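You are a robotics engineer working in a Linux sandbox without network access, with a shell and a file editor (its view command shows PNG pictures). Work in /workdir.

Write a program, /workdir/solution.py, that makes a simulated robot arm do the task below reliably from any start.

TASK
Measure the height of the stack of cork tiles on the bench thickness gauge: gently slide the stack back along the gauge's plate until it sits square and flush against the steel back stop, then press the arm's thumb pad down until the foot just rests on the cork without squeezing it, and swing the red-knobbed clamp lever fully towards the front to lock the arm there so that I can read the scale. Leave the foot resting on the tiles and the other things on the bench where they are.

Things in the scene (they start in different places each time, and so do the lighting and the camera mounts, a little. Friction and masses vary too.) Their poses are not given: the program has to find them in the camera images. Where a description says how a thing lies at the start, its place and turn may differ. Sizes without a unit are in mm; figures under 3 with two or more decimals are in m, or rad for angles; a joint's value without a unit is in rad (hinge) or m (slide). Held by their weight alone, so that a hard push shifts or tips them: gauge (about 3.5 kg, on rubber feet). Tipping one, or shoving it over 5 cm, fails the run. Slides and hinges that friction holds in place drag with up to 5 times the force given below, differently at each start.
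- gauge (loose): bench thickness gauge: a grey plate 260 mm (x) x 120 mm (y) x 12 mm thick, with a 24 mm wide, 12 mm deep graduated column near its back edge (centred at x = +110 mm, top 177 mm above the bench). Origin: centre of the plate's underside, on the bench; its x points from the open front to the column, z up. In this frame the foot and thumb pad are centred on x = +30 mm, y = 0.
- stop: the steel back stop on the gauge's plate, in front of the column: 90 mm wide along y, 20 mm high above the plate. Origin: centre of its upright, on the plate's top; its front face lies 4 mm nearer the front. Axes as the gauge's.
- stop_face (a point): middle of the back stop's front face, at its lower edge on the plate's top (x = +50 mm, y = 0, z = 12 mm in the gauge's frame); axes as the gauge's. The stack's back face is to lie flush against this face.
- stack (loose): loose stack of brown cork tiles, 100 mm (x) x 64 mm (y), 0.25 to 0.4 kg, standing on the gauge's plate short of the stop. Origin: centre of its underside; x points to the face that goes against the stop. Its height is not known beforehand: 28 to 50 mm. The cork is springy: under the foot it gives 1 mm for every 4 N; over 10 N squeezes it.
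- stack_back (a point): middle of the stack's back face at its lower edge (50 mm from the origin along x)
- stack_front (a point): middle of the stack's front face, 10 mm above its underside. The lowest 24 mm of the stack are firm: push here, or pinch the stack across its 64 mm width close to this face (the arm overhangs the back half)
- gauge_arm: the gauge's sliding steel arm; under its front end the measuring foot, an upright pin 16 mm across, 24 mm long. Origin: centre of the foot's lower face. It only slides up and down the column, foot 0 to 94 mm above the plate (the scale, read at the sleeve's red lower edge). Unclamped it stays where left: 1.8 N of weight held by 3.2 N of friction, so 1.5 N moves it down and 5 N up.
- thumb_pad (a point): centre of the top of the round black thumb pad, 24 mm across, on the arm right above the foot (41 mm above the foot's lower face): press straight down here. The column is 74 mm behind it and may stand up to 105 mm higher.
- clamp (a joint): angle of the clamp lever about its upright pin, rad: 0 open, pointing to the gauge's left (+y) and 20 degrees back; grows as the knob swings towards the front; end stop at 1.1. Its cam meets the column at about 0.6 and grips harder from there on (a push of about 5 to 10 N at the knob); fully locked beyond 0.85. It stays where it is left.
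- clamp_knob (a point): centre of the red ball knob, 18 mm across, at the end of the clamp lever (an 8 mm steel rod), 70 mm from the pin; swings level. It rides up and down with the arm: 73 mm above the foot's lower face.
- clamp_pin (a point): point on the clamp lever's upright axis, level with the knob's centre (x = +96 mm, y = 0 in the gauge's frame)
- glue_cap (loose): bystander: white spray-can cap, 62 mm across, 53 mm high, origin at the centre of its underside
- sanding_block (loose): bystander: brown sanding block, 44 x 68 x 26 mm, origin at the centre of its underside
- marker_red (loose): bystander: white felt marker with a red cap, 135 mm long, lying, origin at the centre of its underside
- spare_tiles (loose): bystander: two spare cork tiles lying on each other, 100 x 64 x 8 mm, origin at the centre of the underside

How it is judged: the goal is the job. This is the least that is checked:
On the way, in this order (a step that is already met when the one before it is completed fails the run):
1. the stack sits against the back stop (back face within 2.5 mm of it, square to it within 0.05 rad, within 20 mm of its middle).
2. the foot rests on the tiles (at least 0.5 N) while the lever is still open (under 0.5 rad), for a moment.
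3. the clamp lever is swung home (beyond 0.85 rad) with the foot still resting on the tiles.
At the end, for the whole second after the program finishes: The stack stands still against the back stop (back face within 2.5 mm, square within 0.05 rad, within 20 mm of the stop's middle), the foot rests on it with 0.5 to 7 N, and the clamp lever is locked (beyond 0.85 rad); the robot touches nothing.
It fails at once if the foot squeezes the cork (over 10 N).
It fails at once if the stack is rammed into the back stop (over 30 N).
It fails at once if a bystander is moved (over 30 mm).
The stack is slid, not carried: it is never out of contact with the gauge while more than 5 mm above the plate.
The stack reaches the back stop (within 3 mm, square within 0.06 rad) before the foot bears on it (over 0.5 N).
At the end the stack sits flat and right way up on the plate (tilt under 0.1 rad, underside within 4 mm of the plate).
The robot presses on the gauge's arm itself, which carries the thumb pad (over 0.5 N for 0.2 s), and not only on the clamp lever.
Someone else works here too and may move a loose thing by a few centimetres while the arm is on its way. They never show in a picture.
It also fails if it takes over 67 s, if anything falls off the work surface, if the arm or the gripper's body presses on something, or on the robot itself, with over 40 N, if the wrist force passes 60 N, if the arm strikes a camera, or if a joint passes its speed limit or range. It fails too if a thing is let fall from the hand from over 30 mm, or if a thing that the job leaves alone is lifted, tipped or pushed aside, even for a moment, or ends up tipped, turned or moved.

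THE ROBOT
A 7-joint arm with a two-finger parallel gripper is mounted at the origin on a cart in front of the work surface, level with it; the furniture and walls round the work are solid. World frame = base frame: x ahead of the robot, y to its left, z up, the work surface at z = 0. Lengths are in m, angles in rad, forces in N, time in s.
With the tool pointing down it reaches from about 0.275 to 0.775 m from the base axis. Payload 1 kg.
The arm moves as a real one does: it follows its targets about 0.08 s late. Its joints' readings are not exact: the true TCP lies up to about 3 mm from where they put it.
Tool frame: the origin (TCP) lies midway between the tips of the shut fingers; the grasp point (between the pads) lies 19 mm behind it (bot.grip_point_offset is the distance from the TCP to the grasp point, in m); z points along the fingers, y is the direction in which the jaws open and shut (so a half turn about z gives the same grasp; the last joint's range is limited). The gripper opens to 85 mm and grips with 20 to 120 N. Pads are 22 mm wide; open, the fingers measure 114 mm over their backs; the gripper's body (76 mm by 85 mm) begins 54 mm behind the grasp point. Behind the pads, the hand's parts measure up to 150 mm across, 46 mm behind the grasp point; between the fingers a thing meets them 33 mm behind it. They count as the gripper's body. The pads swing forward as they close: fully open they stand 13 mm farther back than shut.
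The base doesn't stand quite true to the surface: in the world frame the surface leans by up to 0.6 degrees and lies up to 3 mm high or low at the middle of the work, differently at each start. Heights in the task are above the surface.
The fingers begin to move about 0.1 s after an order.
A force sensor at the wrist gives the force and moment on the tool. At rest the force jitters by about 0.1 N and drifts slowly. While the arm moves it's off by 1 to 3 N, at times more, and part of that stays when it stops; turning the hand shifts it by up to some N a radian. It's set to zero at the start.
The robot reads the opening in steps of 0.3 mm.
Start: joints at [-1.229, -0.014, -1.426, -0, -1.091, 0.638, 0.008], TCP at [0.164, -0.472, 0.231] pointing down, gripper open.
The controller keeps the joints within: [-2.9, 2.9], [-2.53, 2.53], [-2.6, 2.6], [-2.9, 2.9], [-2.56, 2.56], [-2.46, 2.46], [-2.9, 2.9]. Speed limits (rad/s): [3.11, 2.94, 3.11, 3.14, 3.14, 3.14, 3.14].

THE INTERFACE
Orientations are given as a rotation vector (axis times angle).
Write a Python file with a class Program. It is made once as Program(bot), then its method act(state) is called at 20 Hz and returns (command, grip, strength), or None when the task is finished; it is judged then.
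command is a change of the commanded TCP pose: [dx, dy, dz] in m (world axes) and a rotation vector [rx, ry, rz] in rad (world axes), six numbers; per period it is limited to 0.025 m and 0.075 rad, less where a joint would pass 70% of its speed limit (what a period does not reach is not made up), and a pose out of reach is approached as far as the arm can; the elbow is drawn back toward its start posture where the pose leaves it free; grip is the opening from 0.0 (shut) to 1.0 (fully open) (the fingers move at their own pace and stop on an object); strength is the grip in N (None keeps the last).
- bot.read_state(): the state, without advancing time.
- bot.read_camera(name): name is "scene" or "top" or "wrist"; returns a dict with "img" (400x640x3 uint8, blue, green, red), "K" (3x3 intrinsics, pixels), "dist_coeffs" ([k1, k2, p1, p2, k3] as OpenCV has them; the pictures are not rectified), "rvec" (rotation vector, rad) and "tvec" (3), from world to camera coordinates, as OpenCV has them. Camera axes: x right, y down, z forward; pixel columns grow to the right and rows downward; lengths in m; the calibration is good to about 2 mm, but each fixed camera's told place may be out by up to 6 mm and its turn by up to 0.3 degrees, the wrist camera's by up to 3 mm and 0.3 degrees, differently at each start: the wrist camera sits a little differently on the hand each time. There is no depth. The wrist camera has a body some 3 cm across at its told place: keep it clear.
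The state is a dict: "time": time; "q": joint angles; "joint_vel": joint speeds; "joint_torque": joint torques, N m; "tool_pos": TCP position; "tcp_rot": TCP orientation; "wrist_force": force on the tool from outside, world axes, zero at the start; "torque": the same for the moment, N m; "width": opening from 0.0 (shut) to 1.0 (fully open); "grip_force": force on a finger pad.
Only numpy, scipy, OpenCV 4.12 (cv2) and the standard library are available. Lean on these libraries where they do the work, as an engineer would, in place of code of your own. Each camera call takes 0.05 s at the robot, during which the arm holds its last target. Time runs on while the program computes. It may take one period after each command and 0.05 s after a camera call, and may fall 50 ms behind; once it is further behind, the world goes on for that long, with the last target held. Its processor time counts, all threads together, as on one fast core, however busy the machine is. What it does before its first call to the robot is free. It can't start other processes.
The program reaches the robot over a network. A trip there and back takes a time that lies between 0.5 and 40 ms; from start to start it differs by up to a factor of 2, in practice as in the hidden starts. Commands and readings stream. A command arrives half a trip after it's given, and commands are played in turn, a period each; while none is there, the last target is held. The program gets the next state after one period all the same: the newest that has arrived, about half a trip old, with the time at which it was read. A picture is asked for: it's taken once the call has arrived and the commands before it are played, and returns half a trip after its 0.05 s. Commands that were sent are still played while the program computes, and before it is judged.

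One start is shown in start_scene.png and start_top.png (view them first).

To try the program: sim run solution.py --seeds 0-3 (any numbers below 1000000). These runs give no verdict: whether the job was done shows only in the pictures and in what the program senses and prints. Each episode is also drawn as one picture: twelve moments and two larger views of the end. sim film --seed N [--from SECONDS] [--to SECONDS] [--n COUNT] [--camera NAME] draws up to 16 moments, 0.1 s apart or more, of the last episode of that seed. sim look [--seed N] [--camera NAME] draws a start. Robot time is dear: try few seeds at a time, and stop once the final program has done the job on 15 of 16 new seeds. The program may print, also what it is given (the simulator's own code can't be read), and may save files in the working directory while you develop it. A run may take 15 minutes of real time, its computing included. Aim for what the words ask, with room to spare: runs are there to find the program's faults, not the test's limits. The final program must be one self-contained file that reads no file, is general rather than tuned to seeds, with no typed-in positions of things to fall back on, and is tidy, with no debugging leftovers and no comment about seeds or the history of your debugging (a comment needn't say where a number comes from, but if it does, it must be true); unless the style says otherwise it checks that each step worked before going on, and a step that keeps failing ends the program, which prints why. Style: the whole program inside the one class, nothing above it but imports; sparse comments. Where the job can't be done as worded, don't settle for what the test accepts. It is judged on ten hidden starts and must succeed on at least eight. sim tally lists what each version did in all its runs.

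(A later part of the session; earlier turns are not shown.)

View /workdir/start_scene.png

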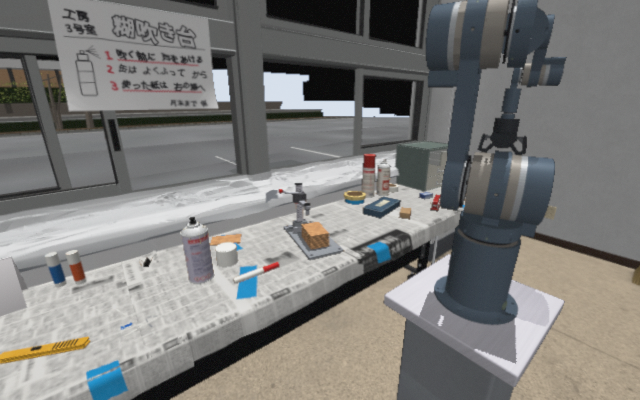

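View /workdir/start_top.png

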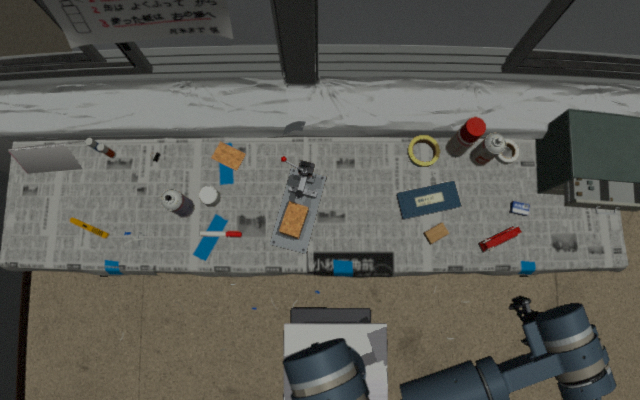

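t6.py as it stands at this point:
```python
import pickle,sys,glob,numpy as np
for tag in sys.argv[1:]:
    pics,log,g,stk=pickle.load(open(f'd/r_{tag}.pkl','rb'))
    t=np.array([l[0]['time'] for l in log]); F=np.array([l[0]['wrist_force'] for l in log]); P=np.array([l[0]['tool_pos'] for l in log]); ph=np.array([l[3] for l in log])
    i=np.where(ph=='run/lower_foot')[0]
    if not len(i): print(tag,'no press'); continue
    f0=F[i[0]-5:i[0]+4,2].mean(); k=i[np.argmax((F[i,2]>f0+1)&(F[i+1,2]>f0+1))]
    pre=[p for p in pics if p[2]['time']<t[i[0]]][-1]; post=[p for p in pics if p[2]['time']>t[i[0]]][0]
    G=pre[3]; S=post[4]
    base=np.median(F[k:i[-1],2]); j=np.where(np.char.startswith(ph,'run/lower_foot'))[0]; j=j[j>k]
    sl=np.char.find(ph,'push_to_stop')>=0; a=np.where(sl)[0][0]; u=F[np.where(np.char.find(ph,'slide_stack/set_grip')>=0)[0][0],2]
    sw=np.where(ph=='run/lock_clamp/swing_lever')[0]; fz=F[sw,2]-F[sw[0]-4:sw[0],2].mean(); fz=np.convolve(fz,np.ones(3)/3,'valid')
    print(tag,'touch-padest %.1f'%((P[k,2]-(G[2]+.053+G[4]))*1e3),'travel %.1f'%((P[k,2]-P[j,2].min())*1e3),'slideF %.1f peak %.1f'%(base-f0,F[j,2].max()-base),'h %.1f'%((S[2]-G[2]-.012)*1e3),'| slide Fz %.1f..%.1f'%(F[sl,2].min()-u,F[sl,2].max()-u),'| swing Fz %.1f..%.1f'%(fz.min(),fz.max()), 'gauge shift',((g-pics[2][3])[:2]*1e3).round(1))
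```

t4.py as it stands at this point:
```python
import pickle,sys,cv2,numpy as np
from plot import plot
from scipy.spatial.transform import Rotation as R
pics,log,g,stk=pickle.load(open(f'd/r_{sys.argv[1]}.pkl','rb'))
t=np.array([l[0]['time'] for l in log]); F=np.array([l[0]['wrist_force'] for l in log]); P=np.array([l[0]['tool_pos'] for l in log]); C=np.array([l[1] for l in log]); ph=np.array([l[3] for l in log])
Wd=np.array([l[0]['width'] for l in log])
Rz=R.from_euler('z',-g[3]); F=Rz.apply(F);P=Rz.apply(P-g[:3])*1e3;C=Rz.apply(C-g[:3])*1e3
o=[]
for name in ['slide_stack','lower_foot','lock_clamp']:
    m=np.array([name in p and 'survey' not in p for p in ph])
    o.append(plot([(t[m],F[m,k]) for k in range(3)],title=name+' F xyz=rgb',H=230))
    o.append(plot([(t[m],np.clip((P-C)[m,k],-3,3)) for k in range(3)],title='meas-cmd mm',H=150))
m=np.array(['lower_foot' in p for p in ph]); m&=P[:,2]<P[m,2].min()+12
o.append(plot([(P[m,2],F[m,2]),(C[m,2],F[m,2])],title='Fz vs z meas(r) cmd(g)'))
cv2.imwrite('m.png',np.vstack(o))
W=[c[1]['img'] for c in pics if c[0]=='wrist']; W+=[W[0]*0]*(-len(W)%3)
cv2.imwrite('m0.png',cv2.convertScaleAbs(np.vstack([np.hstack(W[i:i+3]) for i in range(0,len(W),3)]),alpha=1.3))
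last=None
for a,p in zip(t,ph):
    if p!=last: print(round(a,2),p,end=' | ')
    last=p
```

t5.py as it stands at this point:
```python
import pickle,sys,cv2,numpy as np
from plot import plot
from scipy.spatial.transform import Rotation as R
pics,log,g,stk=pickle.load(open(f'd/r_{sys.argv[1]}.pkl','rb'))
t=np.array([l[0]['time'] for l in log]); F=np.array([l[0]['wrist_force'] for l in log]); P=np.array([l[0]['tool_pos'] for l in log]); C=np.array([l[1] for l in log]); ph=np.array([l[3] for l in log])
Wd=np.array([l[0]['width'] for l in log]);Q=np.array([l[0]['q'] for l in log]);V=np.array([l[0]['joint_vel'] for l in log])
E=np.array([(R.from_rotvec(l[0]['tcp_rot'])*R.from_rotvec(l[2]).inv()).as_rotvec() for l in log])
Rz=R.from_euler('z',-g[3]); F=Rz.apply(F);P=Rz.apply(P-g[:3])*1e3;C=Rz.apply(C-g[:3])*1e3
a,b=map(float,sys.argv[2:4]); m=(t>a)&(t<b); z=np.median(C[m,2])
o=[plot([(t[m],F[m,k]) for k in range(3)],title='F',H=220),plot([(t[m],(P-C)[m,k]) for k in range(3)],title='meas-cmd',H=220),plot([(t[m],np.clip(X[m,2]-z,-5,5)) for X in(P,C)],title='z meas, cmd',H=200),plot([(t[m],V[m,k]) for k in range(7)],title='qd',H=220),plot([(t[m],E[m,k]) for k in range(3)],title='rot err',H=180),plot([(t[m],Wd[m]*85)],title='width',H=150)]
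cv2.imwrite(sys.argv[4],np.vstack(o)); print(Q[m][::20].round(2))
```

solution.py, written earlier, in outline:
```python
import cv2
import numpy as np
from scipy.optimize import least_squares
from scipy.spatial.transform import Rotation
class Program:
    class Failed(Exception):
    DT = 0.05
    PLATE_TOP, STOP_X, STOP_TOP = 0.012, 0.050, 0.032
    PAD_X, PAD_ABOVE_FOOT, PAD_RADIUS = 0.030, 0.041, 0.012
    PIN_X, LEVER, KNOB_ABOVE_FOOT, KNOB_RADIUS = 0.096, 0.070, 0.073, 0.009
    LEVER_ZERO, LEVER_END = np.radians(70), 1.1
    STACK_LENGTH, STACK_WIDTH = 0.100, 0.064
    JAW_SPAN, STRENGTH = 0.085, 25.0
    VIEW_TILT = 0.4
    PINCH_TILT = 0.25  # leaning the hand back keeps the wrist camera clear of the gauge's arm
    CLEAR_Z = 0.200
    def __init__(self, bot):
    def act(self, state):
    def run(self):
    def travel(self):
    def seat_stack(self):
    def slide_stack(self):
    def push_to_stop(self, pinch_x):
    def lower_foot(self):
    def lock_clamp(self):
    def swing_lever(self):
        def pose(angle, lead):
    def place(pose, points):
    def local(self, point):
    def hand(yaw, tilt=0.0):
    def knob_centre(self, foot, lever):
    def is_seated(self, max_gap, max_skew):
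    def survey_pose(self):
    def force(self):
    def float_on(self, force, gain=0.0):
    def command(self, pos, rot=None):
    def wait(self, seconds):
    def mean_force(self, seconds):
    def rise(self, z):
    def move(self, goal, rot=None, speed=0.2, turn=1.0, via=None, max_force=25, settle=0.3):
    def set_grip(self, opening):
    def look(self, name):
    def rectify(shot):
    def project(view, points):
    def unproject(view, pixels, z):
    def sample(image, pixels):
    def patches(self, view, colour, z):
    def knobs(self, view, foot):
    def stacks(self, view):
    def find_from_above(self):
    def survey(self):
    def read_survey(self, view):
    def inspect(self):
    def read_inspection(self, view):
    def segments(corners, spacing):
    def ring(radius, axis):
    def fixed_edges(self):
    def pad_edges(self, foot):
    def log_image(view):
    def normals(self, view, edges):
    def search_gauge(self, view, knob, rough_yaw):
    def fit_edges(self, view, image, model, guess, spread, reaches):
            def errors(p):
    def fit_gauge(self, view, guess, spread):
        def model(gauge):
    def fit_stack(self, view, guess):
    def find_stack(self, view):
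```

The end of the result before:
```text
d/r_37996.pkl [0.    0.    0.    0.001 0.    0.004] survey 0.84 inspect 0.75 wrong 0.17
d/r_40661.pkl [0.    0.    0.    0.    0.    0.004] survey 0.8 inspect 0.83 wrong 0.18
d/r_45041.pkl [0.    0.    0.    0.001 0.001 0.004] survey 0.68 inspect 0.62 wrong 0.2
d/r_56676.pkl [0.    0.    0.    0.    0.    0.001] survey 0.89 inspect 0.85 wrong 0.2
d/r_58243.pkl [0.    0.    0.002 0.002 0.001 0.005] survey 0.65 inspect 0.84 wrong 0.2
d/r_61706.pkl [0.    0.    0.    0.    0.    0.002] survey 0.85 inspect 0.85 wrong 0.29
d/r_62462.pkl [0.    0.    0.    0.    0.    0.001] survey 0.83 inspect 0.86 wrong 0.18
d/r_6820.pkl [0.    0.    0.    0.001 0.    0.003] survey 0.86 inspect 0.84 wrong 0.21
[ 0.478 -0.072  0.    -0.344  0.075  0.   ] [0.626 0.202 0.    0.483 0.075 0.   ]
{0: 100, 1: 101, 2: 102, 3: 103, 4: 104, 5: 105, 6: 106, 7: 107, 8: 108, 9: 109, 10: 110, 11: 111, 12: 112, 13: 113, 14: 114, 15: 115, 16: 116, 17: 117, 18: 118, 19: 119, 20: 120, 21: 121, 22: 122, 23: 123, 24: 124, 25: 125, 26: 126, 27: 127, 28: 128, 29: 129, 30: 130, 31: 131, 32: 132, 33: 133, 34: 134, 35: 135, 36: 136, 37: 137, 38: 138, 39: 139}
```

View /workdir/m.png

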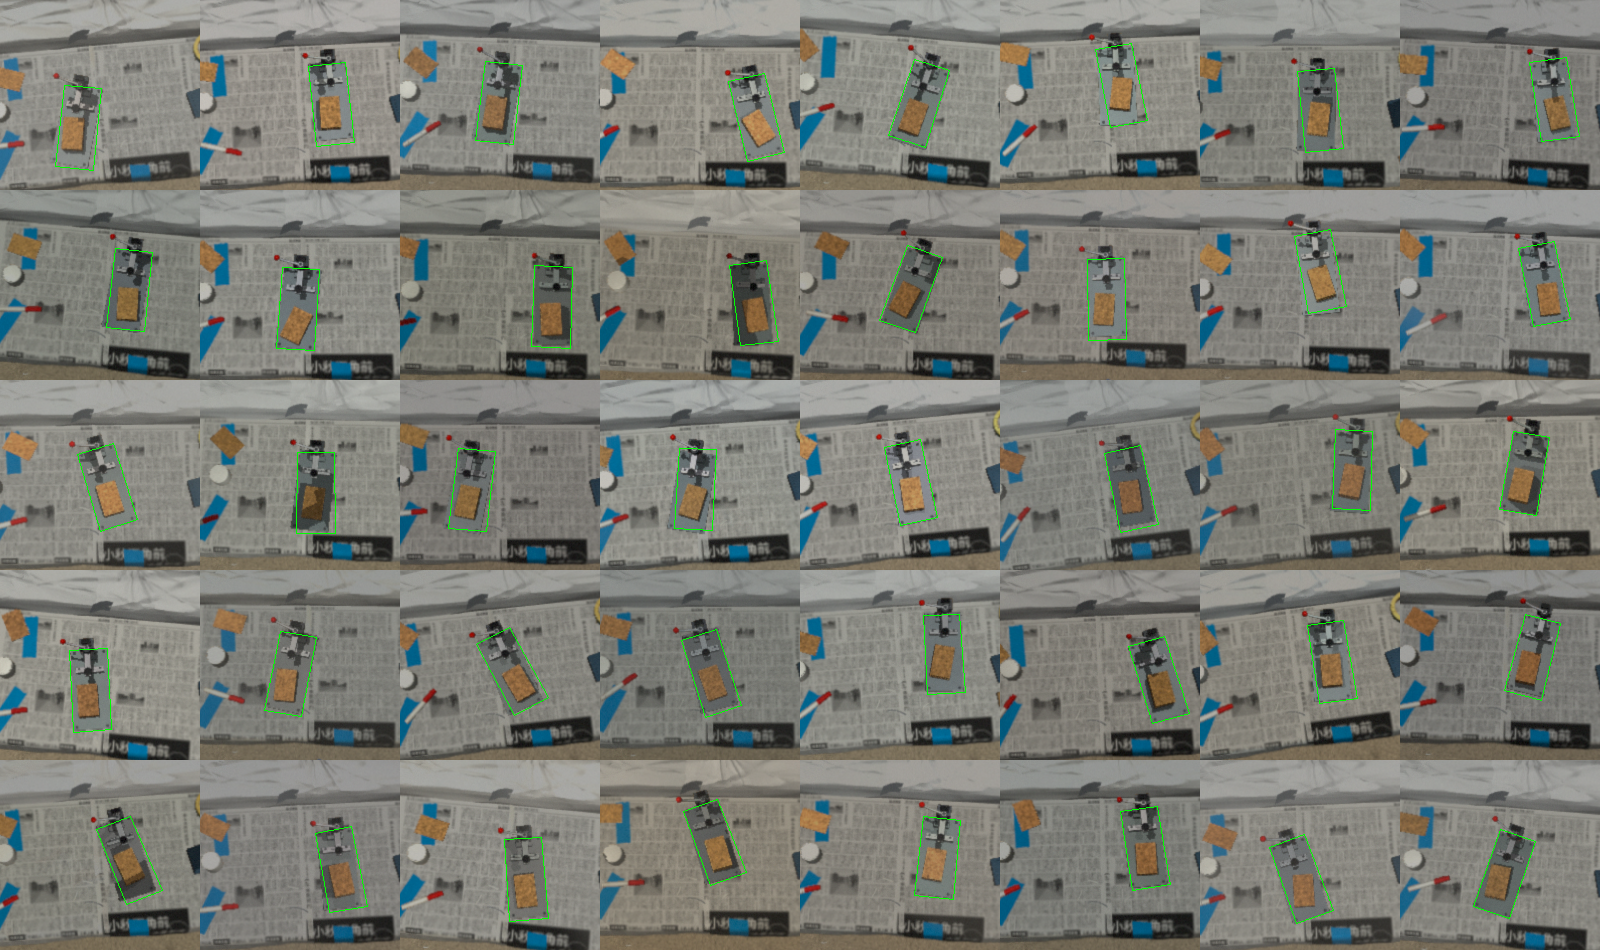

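```bash
cd /workdir; for s in 103 117 114 135; do sim run dev.py --seeds $s; done | tee out.txt; python3 t6.py $(grep ' tag ' out.txt | awk '{print $2}')
```

```text
seed 103: ran (48.09 s, 0.64 s of it while the program computed)
  peaks (forces smoothed over 0.04 s; joint_speed as a share of its limit): {'wrist_N': 17.09, 'joint_speed': 0.56}
  printed:
    top [ 0.5151 -0.0793  0.      0.2272  0.075   0.    ] [array([ 0.471, -0.083,  0.05 ,  0.545])]
    survey 3.2 True [ 0.517  -0.091  -0.0026  0.2196  0.0785  0.1023] [ 0.47   -0.0985  0.049   0.5401] 0.86 1.0
    inspect 4.9 True [ 0.5184 -0.0902 -0.004   0.2196  0.0777  0.1023] [ 0.4712 -0.0972  0.0503  0.5446] 0.85 1.0
    Stack: gap 50.2 mm, off centre 19.4 mm, skew 0.325 rad
    there [ 0.4714 -0.0969  0.0513  0.5435]
    there [ 0.5119 -0.0914  0.0517  0.2257]
    inspect 16.1 True [ 0.5181 -0.0901 -0.0044  0.219   0.0775  0.1023] [ 0.518  -0.0913  0.0505  0.2189] 0.77 0.91
    Stack: gap 0.3 mm, off centre -1.1 mm, skew -0.000 rad
    Foot: 2.8 N on the cork, +1.0 mm from where it was expected
    knob []
    The knob is not under the hand.
    survey 31.5 True [ 0.5172 -0.0909 -0.0015  0.2188  0.0405  0.1026] [ 0.5172 -0.0924  0.0486  0.2159] 0.81 0.94
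    Lever: 0.10 rad
    knob [array([ 0.0014,  0.0075, -0.0755])]
    survey 46.5 True [ 0.517  -0.0909 -0.0034  0.2209  0.0379  1.0878] [ 0.5172 -0.0925  0.0492  0.2166] 0.79 0.94
    Lever: 1.09 rad
    Stack: gap 0.2 mm, off centre -1.8 mm, skew -0.004 rad
    Done: the stack is seated, the foot rests on it and the clamp is locked.
    tag 5223
seed 103 drawn, picture: /workdir/pics/film_13_103.png
1 run
seed 117: ran (41.68 s, 0.74 s of it while the program computed)
  peaks (forces smoothed over 0.04 s; joint_speed as a share of its limit): {'wrist_N': 17.35, 'joint_speed': 0.62}
  printed:
    top [ 0.5051  0.0643  0.     -0.0024  0.075   0.    ] [array([ 0.462,  0.071,  0.05 , -0.113])]
    survey 3.7 True [ 0.5148  0.0672 -0.0011 -0.0821  0.0797  0.1625] [ 0.4697  0.0669  0.0401 -0.1148] 0.93 1.0
    inspect 5.6 True [ 0.5154  0.068  -0.0014 -0.0816  0.0797  0.1625] [ 0.4703  0.0679  0.0415 -0.1145] 0.79 1.0
    Stack: gap 45.0 mm, off centre -5.4 mm, skew -0.033 rad
    there [ 0.4699  0.0688  0.0422 -0.113 ]
    there [ 0.5085  0.0675  0.0424 -0.0738]
    inspect 15.0 True [ 0.5154  0.0682 -0.0017 -0.0817  0.0795  0.1625] [ 0.5151  0.0663  0.0414 -0.0823] 0.85 0.91
    Stack: gap 0.2 mm, off centre -2.0 mm, skew -0.001 rad
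    Foot: 2.6 N on the cork, +2.3 mm from where it was expected
    knob [array([-0.004 , -0.0014, -0.0833])]
    survey 40.0 True [ 0.5151  0.067  -0.0006 -0.0829  0.0244  1.0884] [ 0.5145  0.0649  0.0394 -0.083 ] 0.9 0.94
    Lever: 1.09 rad
    Stack: gap 0.4 mm, off centre -2.2 mm, skew -0.000 rad
    Done: the stack is seated, the foot rests on it and the clamp is locked.
    tag 68648
seed 117 drawn, picture: /workdir/pics/film_14_117.png
1 run
seed 114: ran (42.78 s, 0.64 s of it while the program computed)
  peaks (forces smoothed over 0.04 s; joint_speed as a share of its limit): {'wrist_N': 19.9, 'joint_speed': 0.64}
  printed:
    top [0.6044 0.0388 0.     0.2199 0.075  0.    ] [array([0.554, 0.031, 0.05 , 0.338])]
    survey 3.9 True [ 0.6007  0.0502 -0.0049  0.1374  0.0949  0.041 ] [0.5651 0.0357 0.0508 0.3387] 0.7 1.0
    inspect 5.7 True [ 0.601   0.0512 -0.0038  0.1401  0.0902  0.041 ] [0.5652 0.0369 0.0524 0.3406] 0.73 1.0
    Stack: gap 38.5 mm, off centre 0.8 mm, skew 0.200 rad
    there [0.5647 0.0372 0.0533 0.3397]
    there [0.5927 0.0519 0.0538 0.1378]
    inspect 16.2 True [ 0.6011  0.051  -0.0034  0.1397  0.0879  0.041 ] [0.6006 0.0523 0.0527 0.1378] 0.67 0.91
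    Stack: gap 0.4 mm, off centre 1.2 mm, skew -0.002 rad
    Foot: 2.6 N on the cork, +2.2 mm from where it was expected
    knob [array([ 0.003 ,  0.0008, -0.0721])]
    survey 41.0 True [ 0.6009  0.0504 -0.0039  0.1391  0.0408  1.0468] [0.6004 0.0511 0.0508 0.1363] 0.69 0.94
    Lever: 1.05 rad
    Stack: gap 0.4 mm, off centre 0.6 mm, skew -0.003 rad
    Done: the stack is seated, the foot rests on it and the clamp is locked.
    tag 79015
seed 114 drawn, picture: /workdir/pics/film_15_114.png
1 run
seed 135: ran (42.2 s, 0.63 s of it while the program computed)
  peaks (forces smoothed over 0.04 s; joint_speed as a share of its limit): {'wrist_N': 18.2, 'joint_speed': 0.63}
  printed:
    top [0.5957 0.0553 0.     0.3634 0.075  0.    ] [array([0.544, 0.038, 0.05 , 0.294])]
    survey 4.0 True [ 0.5947  0.0631 -0.0046  0.2975  0.0854  0.1233] [0.5476 0.0426 0.0539 0.2971] 0.84 1.0
    inspect 5.8 True [ 0.5952  0.064  -0.005   0.2983  0.0821  0.1233] [0.5485 0.0438 0.0537 0.2984] 0.76 1.0
    Stack: gap 50.6 mm, off centre -5.6 mm, skew 0.000 rad
    there [0.548  0.044  0.0545 0.2982]
    there [0.5871 0.0642 0.0545 0.2808]
    inspect 16.7 True [ 0.5958  0.0641 -0.0061  0.297   0.0839  0.1233] [0.5953 0.0657 0.0534 0.3001] 0.74 0.9
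    Stack: gap 0.1 mm, off centre 1.8 mm, skew 0.003 rad
    Foot: 2.8 N on the cork, +2.9 mm from where it was expected
    knob [array([ 0.0026,  0.0001, -0.0707])]
    survey 40.5 True [ 0.595   0.0633 -0.0044  0.2988  0.0464  1.0817] [0.5946 0.0645 0.0516 0.2982] 0.78 0.94
    Lever: 1.08 rad
    Stack: gap 0.1 mm, off centre 1.3 mm, skew -0.001 rad
    Done: the stack is seated, the foot rests on it and the clamp is locked.
    tag 45012
seed 135 drawn, picture: /workdir/pics/film_16_135.png
1 run
5223 touch-padest 4.5 travel 36.0 slideF 1.4 peak 2.9 h 42.5 | slide Fz 4.2..13.9 | swing Fz -1.7..3.2 gauge shift [-0.   0.1]
68648 touch-padest 5.5 travel 49.3 slideF 1.6 peak 2.7 h 30.9 | slide Fz 8.1..16.8 | swing Fz -1.1..1.9 gauge shift [ 0.3 -0.2]
79015 touch-padest 4.0 travel 44.9 slideF 1.8 peak 2.8 h 44.4 | slide Fz 4.5..15.7 | swing Fz -0.9..1.9 gauge shift [0.2 0.2]
45012 touch-padest 5.1 travel 35.4 slideF 1.6 peak 3.3 h 46.3 | slide Fz 7.5..16.4 | swing Fz -2.0..3.7 gauge shift [0.3 0.1]
```

```bash
cd /workdir; python3 t4.py 5223 >/dev/null; cp m0.png m2.png; python3 t5.py 79015 31 39.5 m1.png >/dev/null;  python3 t5.py 45012 30 39.5 m.png >/dev/null; cat > t9.py <<'E'
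import pickle,numpy as np,cv2
from solution import Program
pics,log,g,stk=pickle.load(open('d/r_5223.pkl','rb'))
P=Program.__new__(Program)
for i in (6,8):
    v=P.rectify(pics[i][1]); print([ (p[0].round(3),np.round(p[1:],3)) for p in P.patches(v,'red',.125)])
    print(cv2.cvtColor(v['img'],cv2.COLOR_BGR2HSV)[190:235:5,290])
E
python3 t9.py
```

View /workdir/m2.png

View /workdir/m1.png

View /workdir/m.png

```text
[(array([0.613, 0.007, 0.125]), array([ 0.013,  0.012, -0.115,  0.384])), (array([ 0.613, -0.001,  0.125]), array([ 0.014,  0.005, -0.165,  0.48 ]))]
[[ 90  14  94]
 [ 90   9  88]
 [  1 135  81]
 [  1 146  91]
 [  1 132  79]
 [  1 132  81]
 [  2 131  78]
 [  1 176 129]
 [ 45   7 142]]
[(array([0.614, 0.007, 0.125]), array([ 0.014,  0.013, -0.648,  0.534])), (array([ 0.613, -0.002,  0.125]), array([ 0.01 ,  0.004, -0.368,  0.378]))]
[[ 98  12  88]
 [ 90  12  87]
 [  1  92  64]
 [  1 140  84]
 [  2 126  73]
 [  0 132  77]
 [  1 132  77]
 [  0 124  76]
 [  1 173 131]]
```

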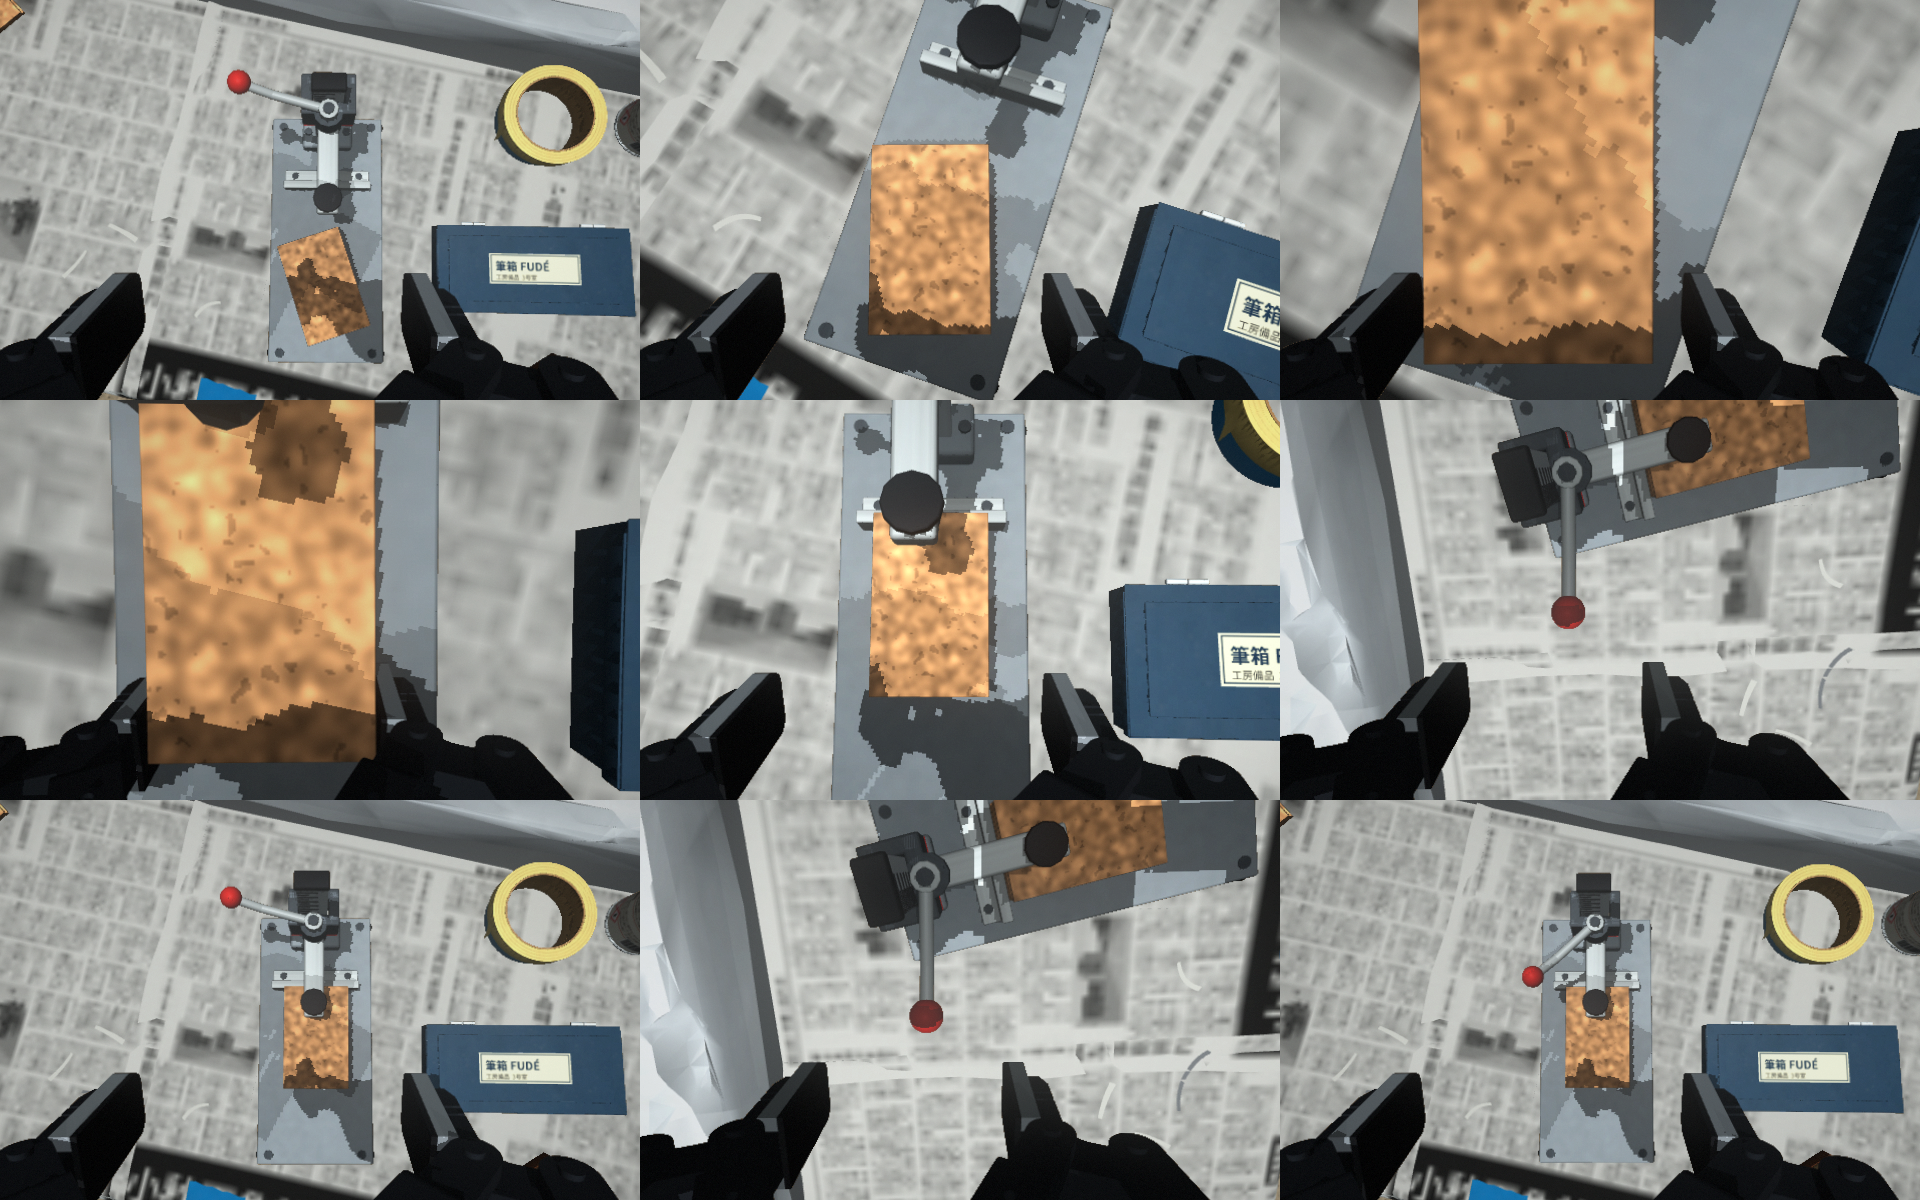

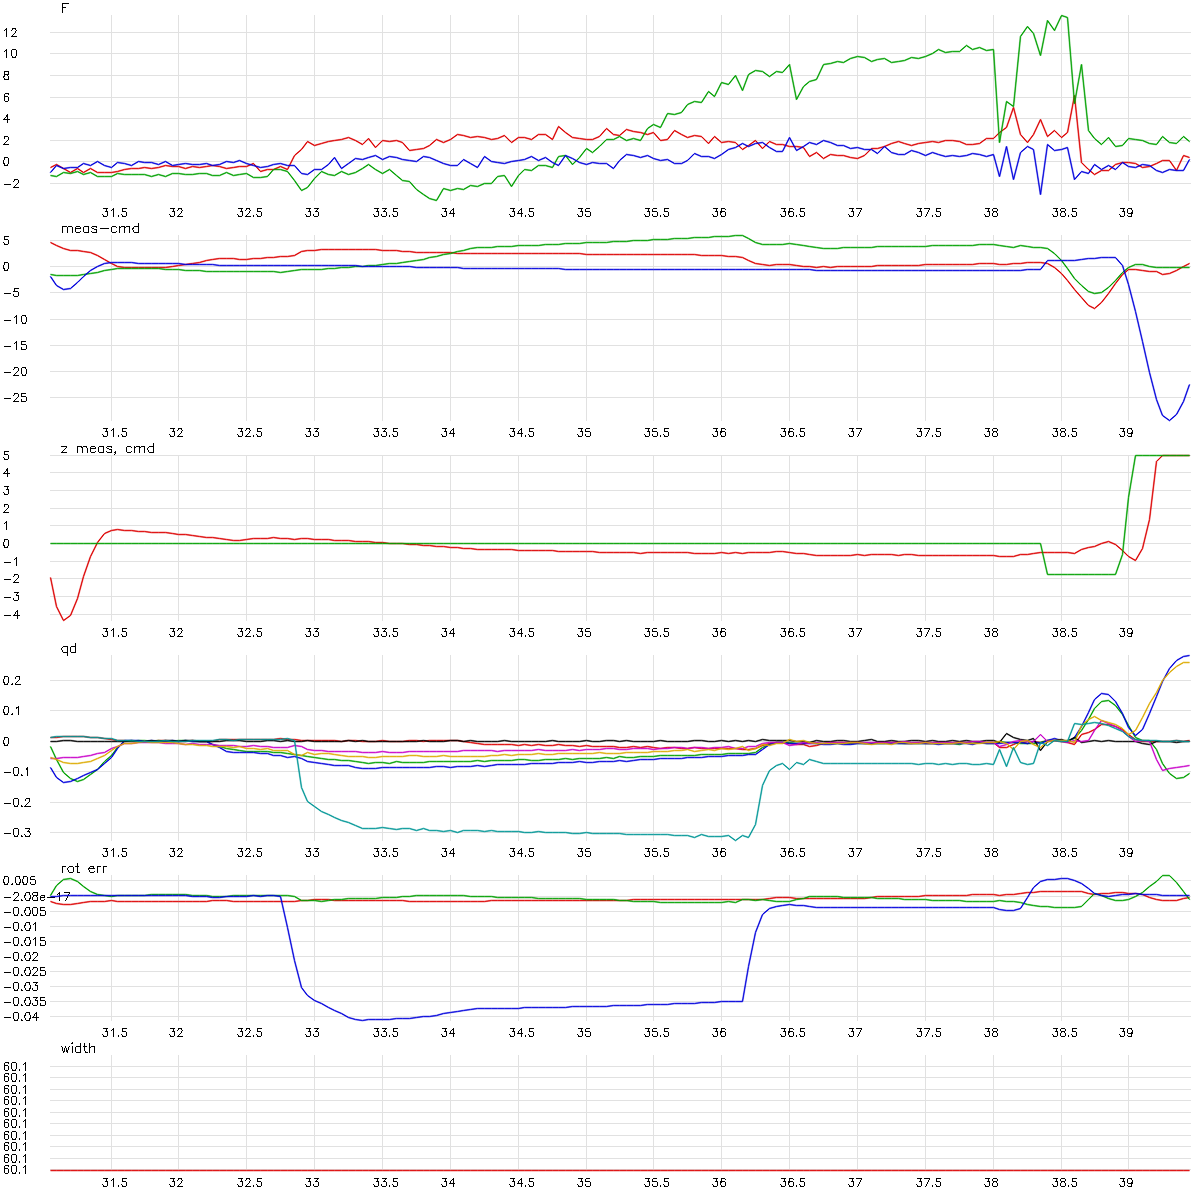

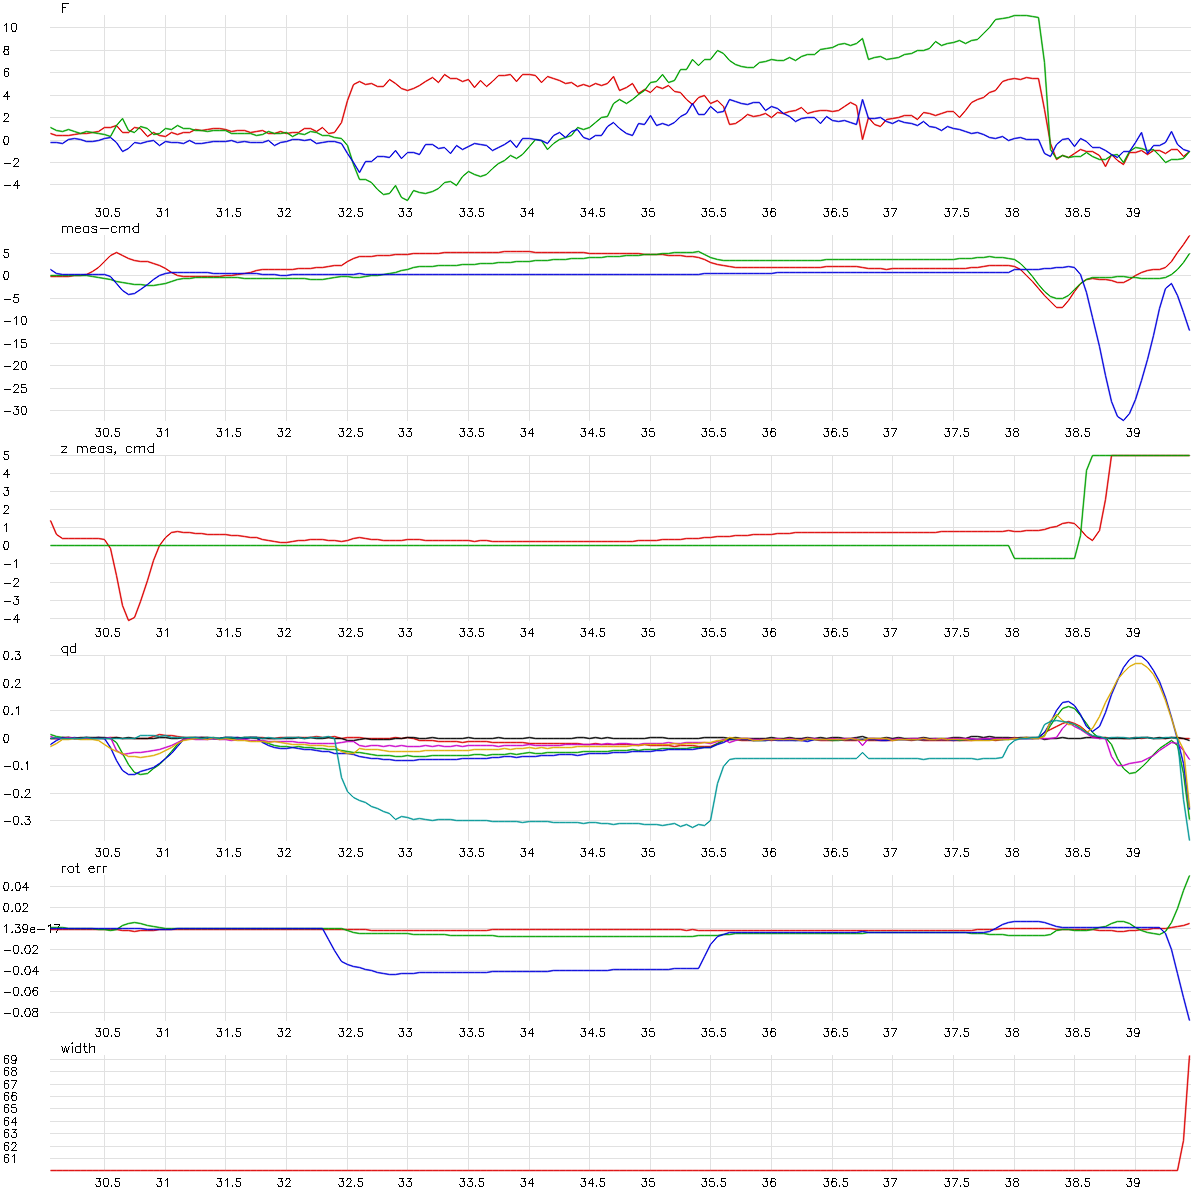

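```bash
cd /workdir; sim film --seed 114 --from 33 --to 39.5 --n 9 --camera wrist; cat > t10.py <<'E'
import pickle,glob,numpy as np,cv2
from solution import Program
P=Program.__new__(Program)
for f in sorted(glob.glob('d/r_*')):
    pics,log,g,stk=pickle.load(open(f,'rb')); v=P.rectify(pics[-1][1]); h=cv2.cvtColor(v['img'],cv2.COLOR_BGR2HSV)
    def px(pose,pts): u=P.project(v,P.place(pose,pts)).round().astype(int); return h[u[:,1],u[:,0]]
    r=np.random.rand(2000,3)
    c=px(stk,(r-[1,.5,0])*[.048,.06,0]); b=px(g,r*[.15,.05,0]+[-.1,.065,0]); p=px(g,r*[.06,.1,0]+[-.12,-.05,.012])
    print(f,'cork H',np.percentile(c[:,0],[1,99]),'S',np.percentile(c[:,1],[1,50]),'V',np.percentile(c[:,2],1),'bench S',np.percentile(b[:,1],[50,99]),'plate S',np.percentile(p[:,1],99))
E
python3 t10.py
```

```text
picture: /workdir/pics/part_0_114.png
d/r_37996.pkl cork H [13. 17.] S [121. 133.] V 31.0 bench S [6.   9.01] plate S 37.00999999999999
d/r_40661.pkl cork H [12. 16.] S [127. 138.] V 33.99 bench S [ 8. 12.] plate S 28.0
d/r_45012.pkl cork H [15. 17.] S [140. 144.] V 111.0 bench S [22. 25.] plate S 22.0
d/r_45041.pkl cork H [14. 15.] S [131. 135.] V 85.99000000000001 bench S [4. 9.] plate S 35.0
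d/r_5223.pkl cork H [13. 15.] S [110. 127.] V 57.0 bench S [ 6. 10.] plate S 33.0
d/r_56676.pkl cork H [13. 15.] S [142.99 146.  ] V 102.99000000000001 bench S [17. 20.] plate S 30.0
d/r_58243.pkl cork H [16. 18.] S [135. 141.] V 82.99000000000001 bench S [ 7. 10.] plate S 41.0
d/r_61706.pkl cork H [14. 15.] S [140. 143.] V 96.0 bench S [6. 8.] plate S 34.0
d/r_62462.pkl cork H [14.   26.01] S [103.99 142.  ] V 62.0 bench S [ 9. 12.] plate S 30.0
d/r_6820.pkl cork H [13. 16.] S [132.99 139.  ] V 40.0 bench S [ 6. 13.] plate S 35.0
d/r_68648.pkl cork H [15. 16.] S [139. 143.] V 85.0 bench S [ 8. 10.] plate S 34.0
d/r_79015.pkl cork H [15. 17.] S [128. 136.] V 75.0 bench S [4. 6.] plate S 32.0
```

View /workdir/pics/part_0_114.png

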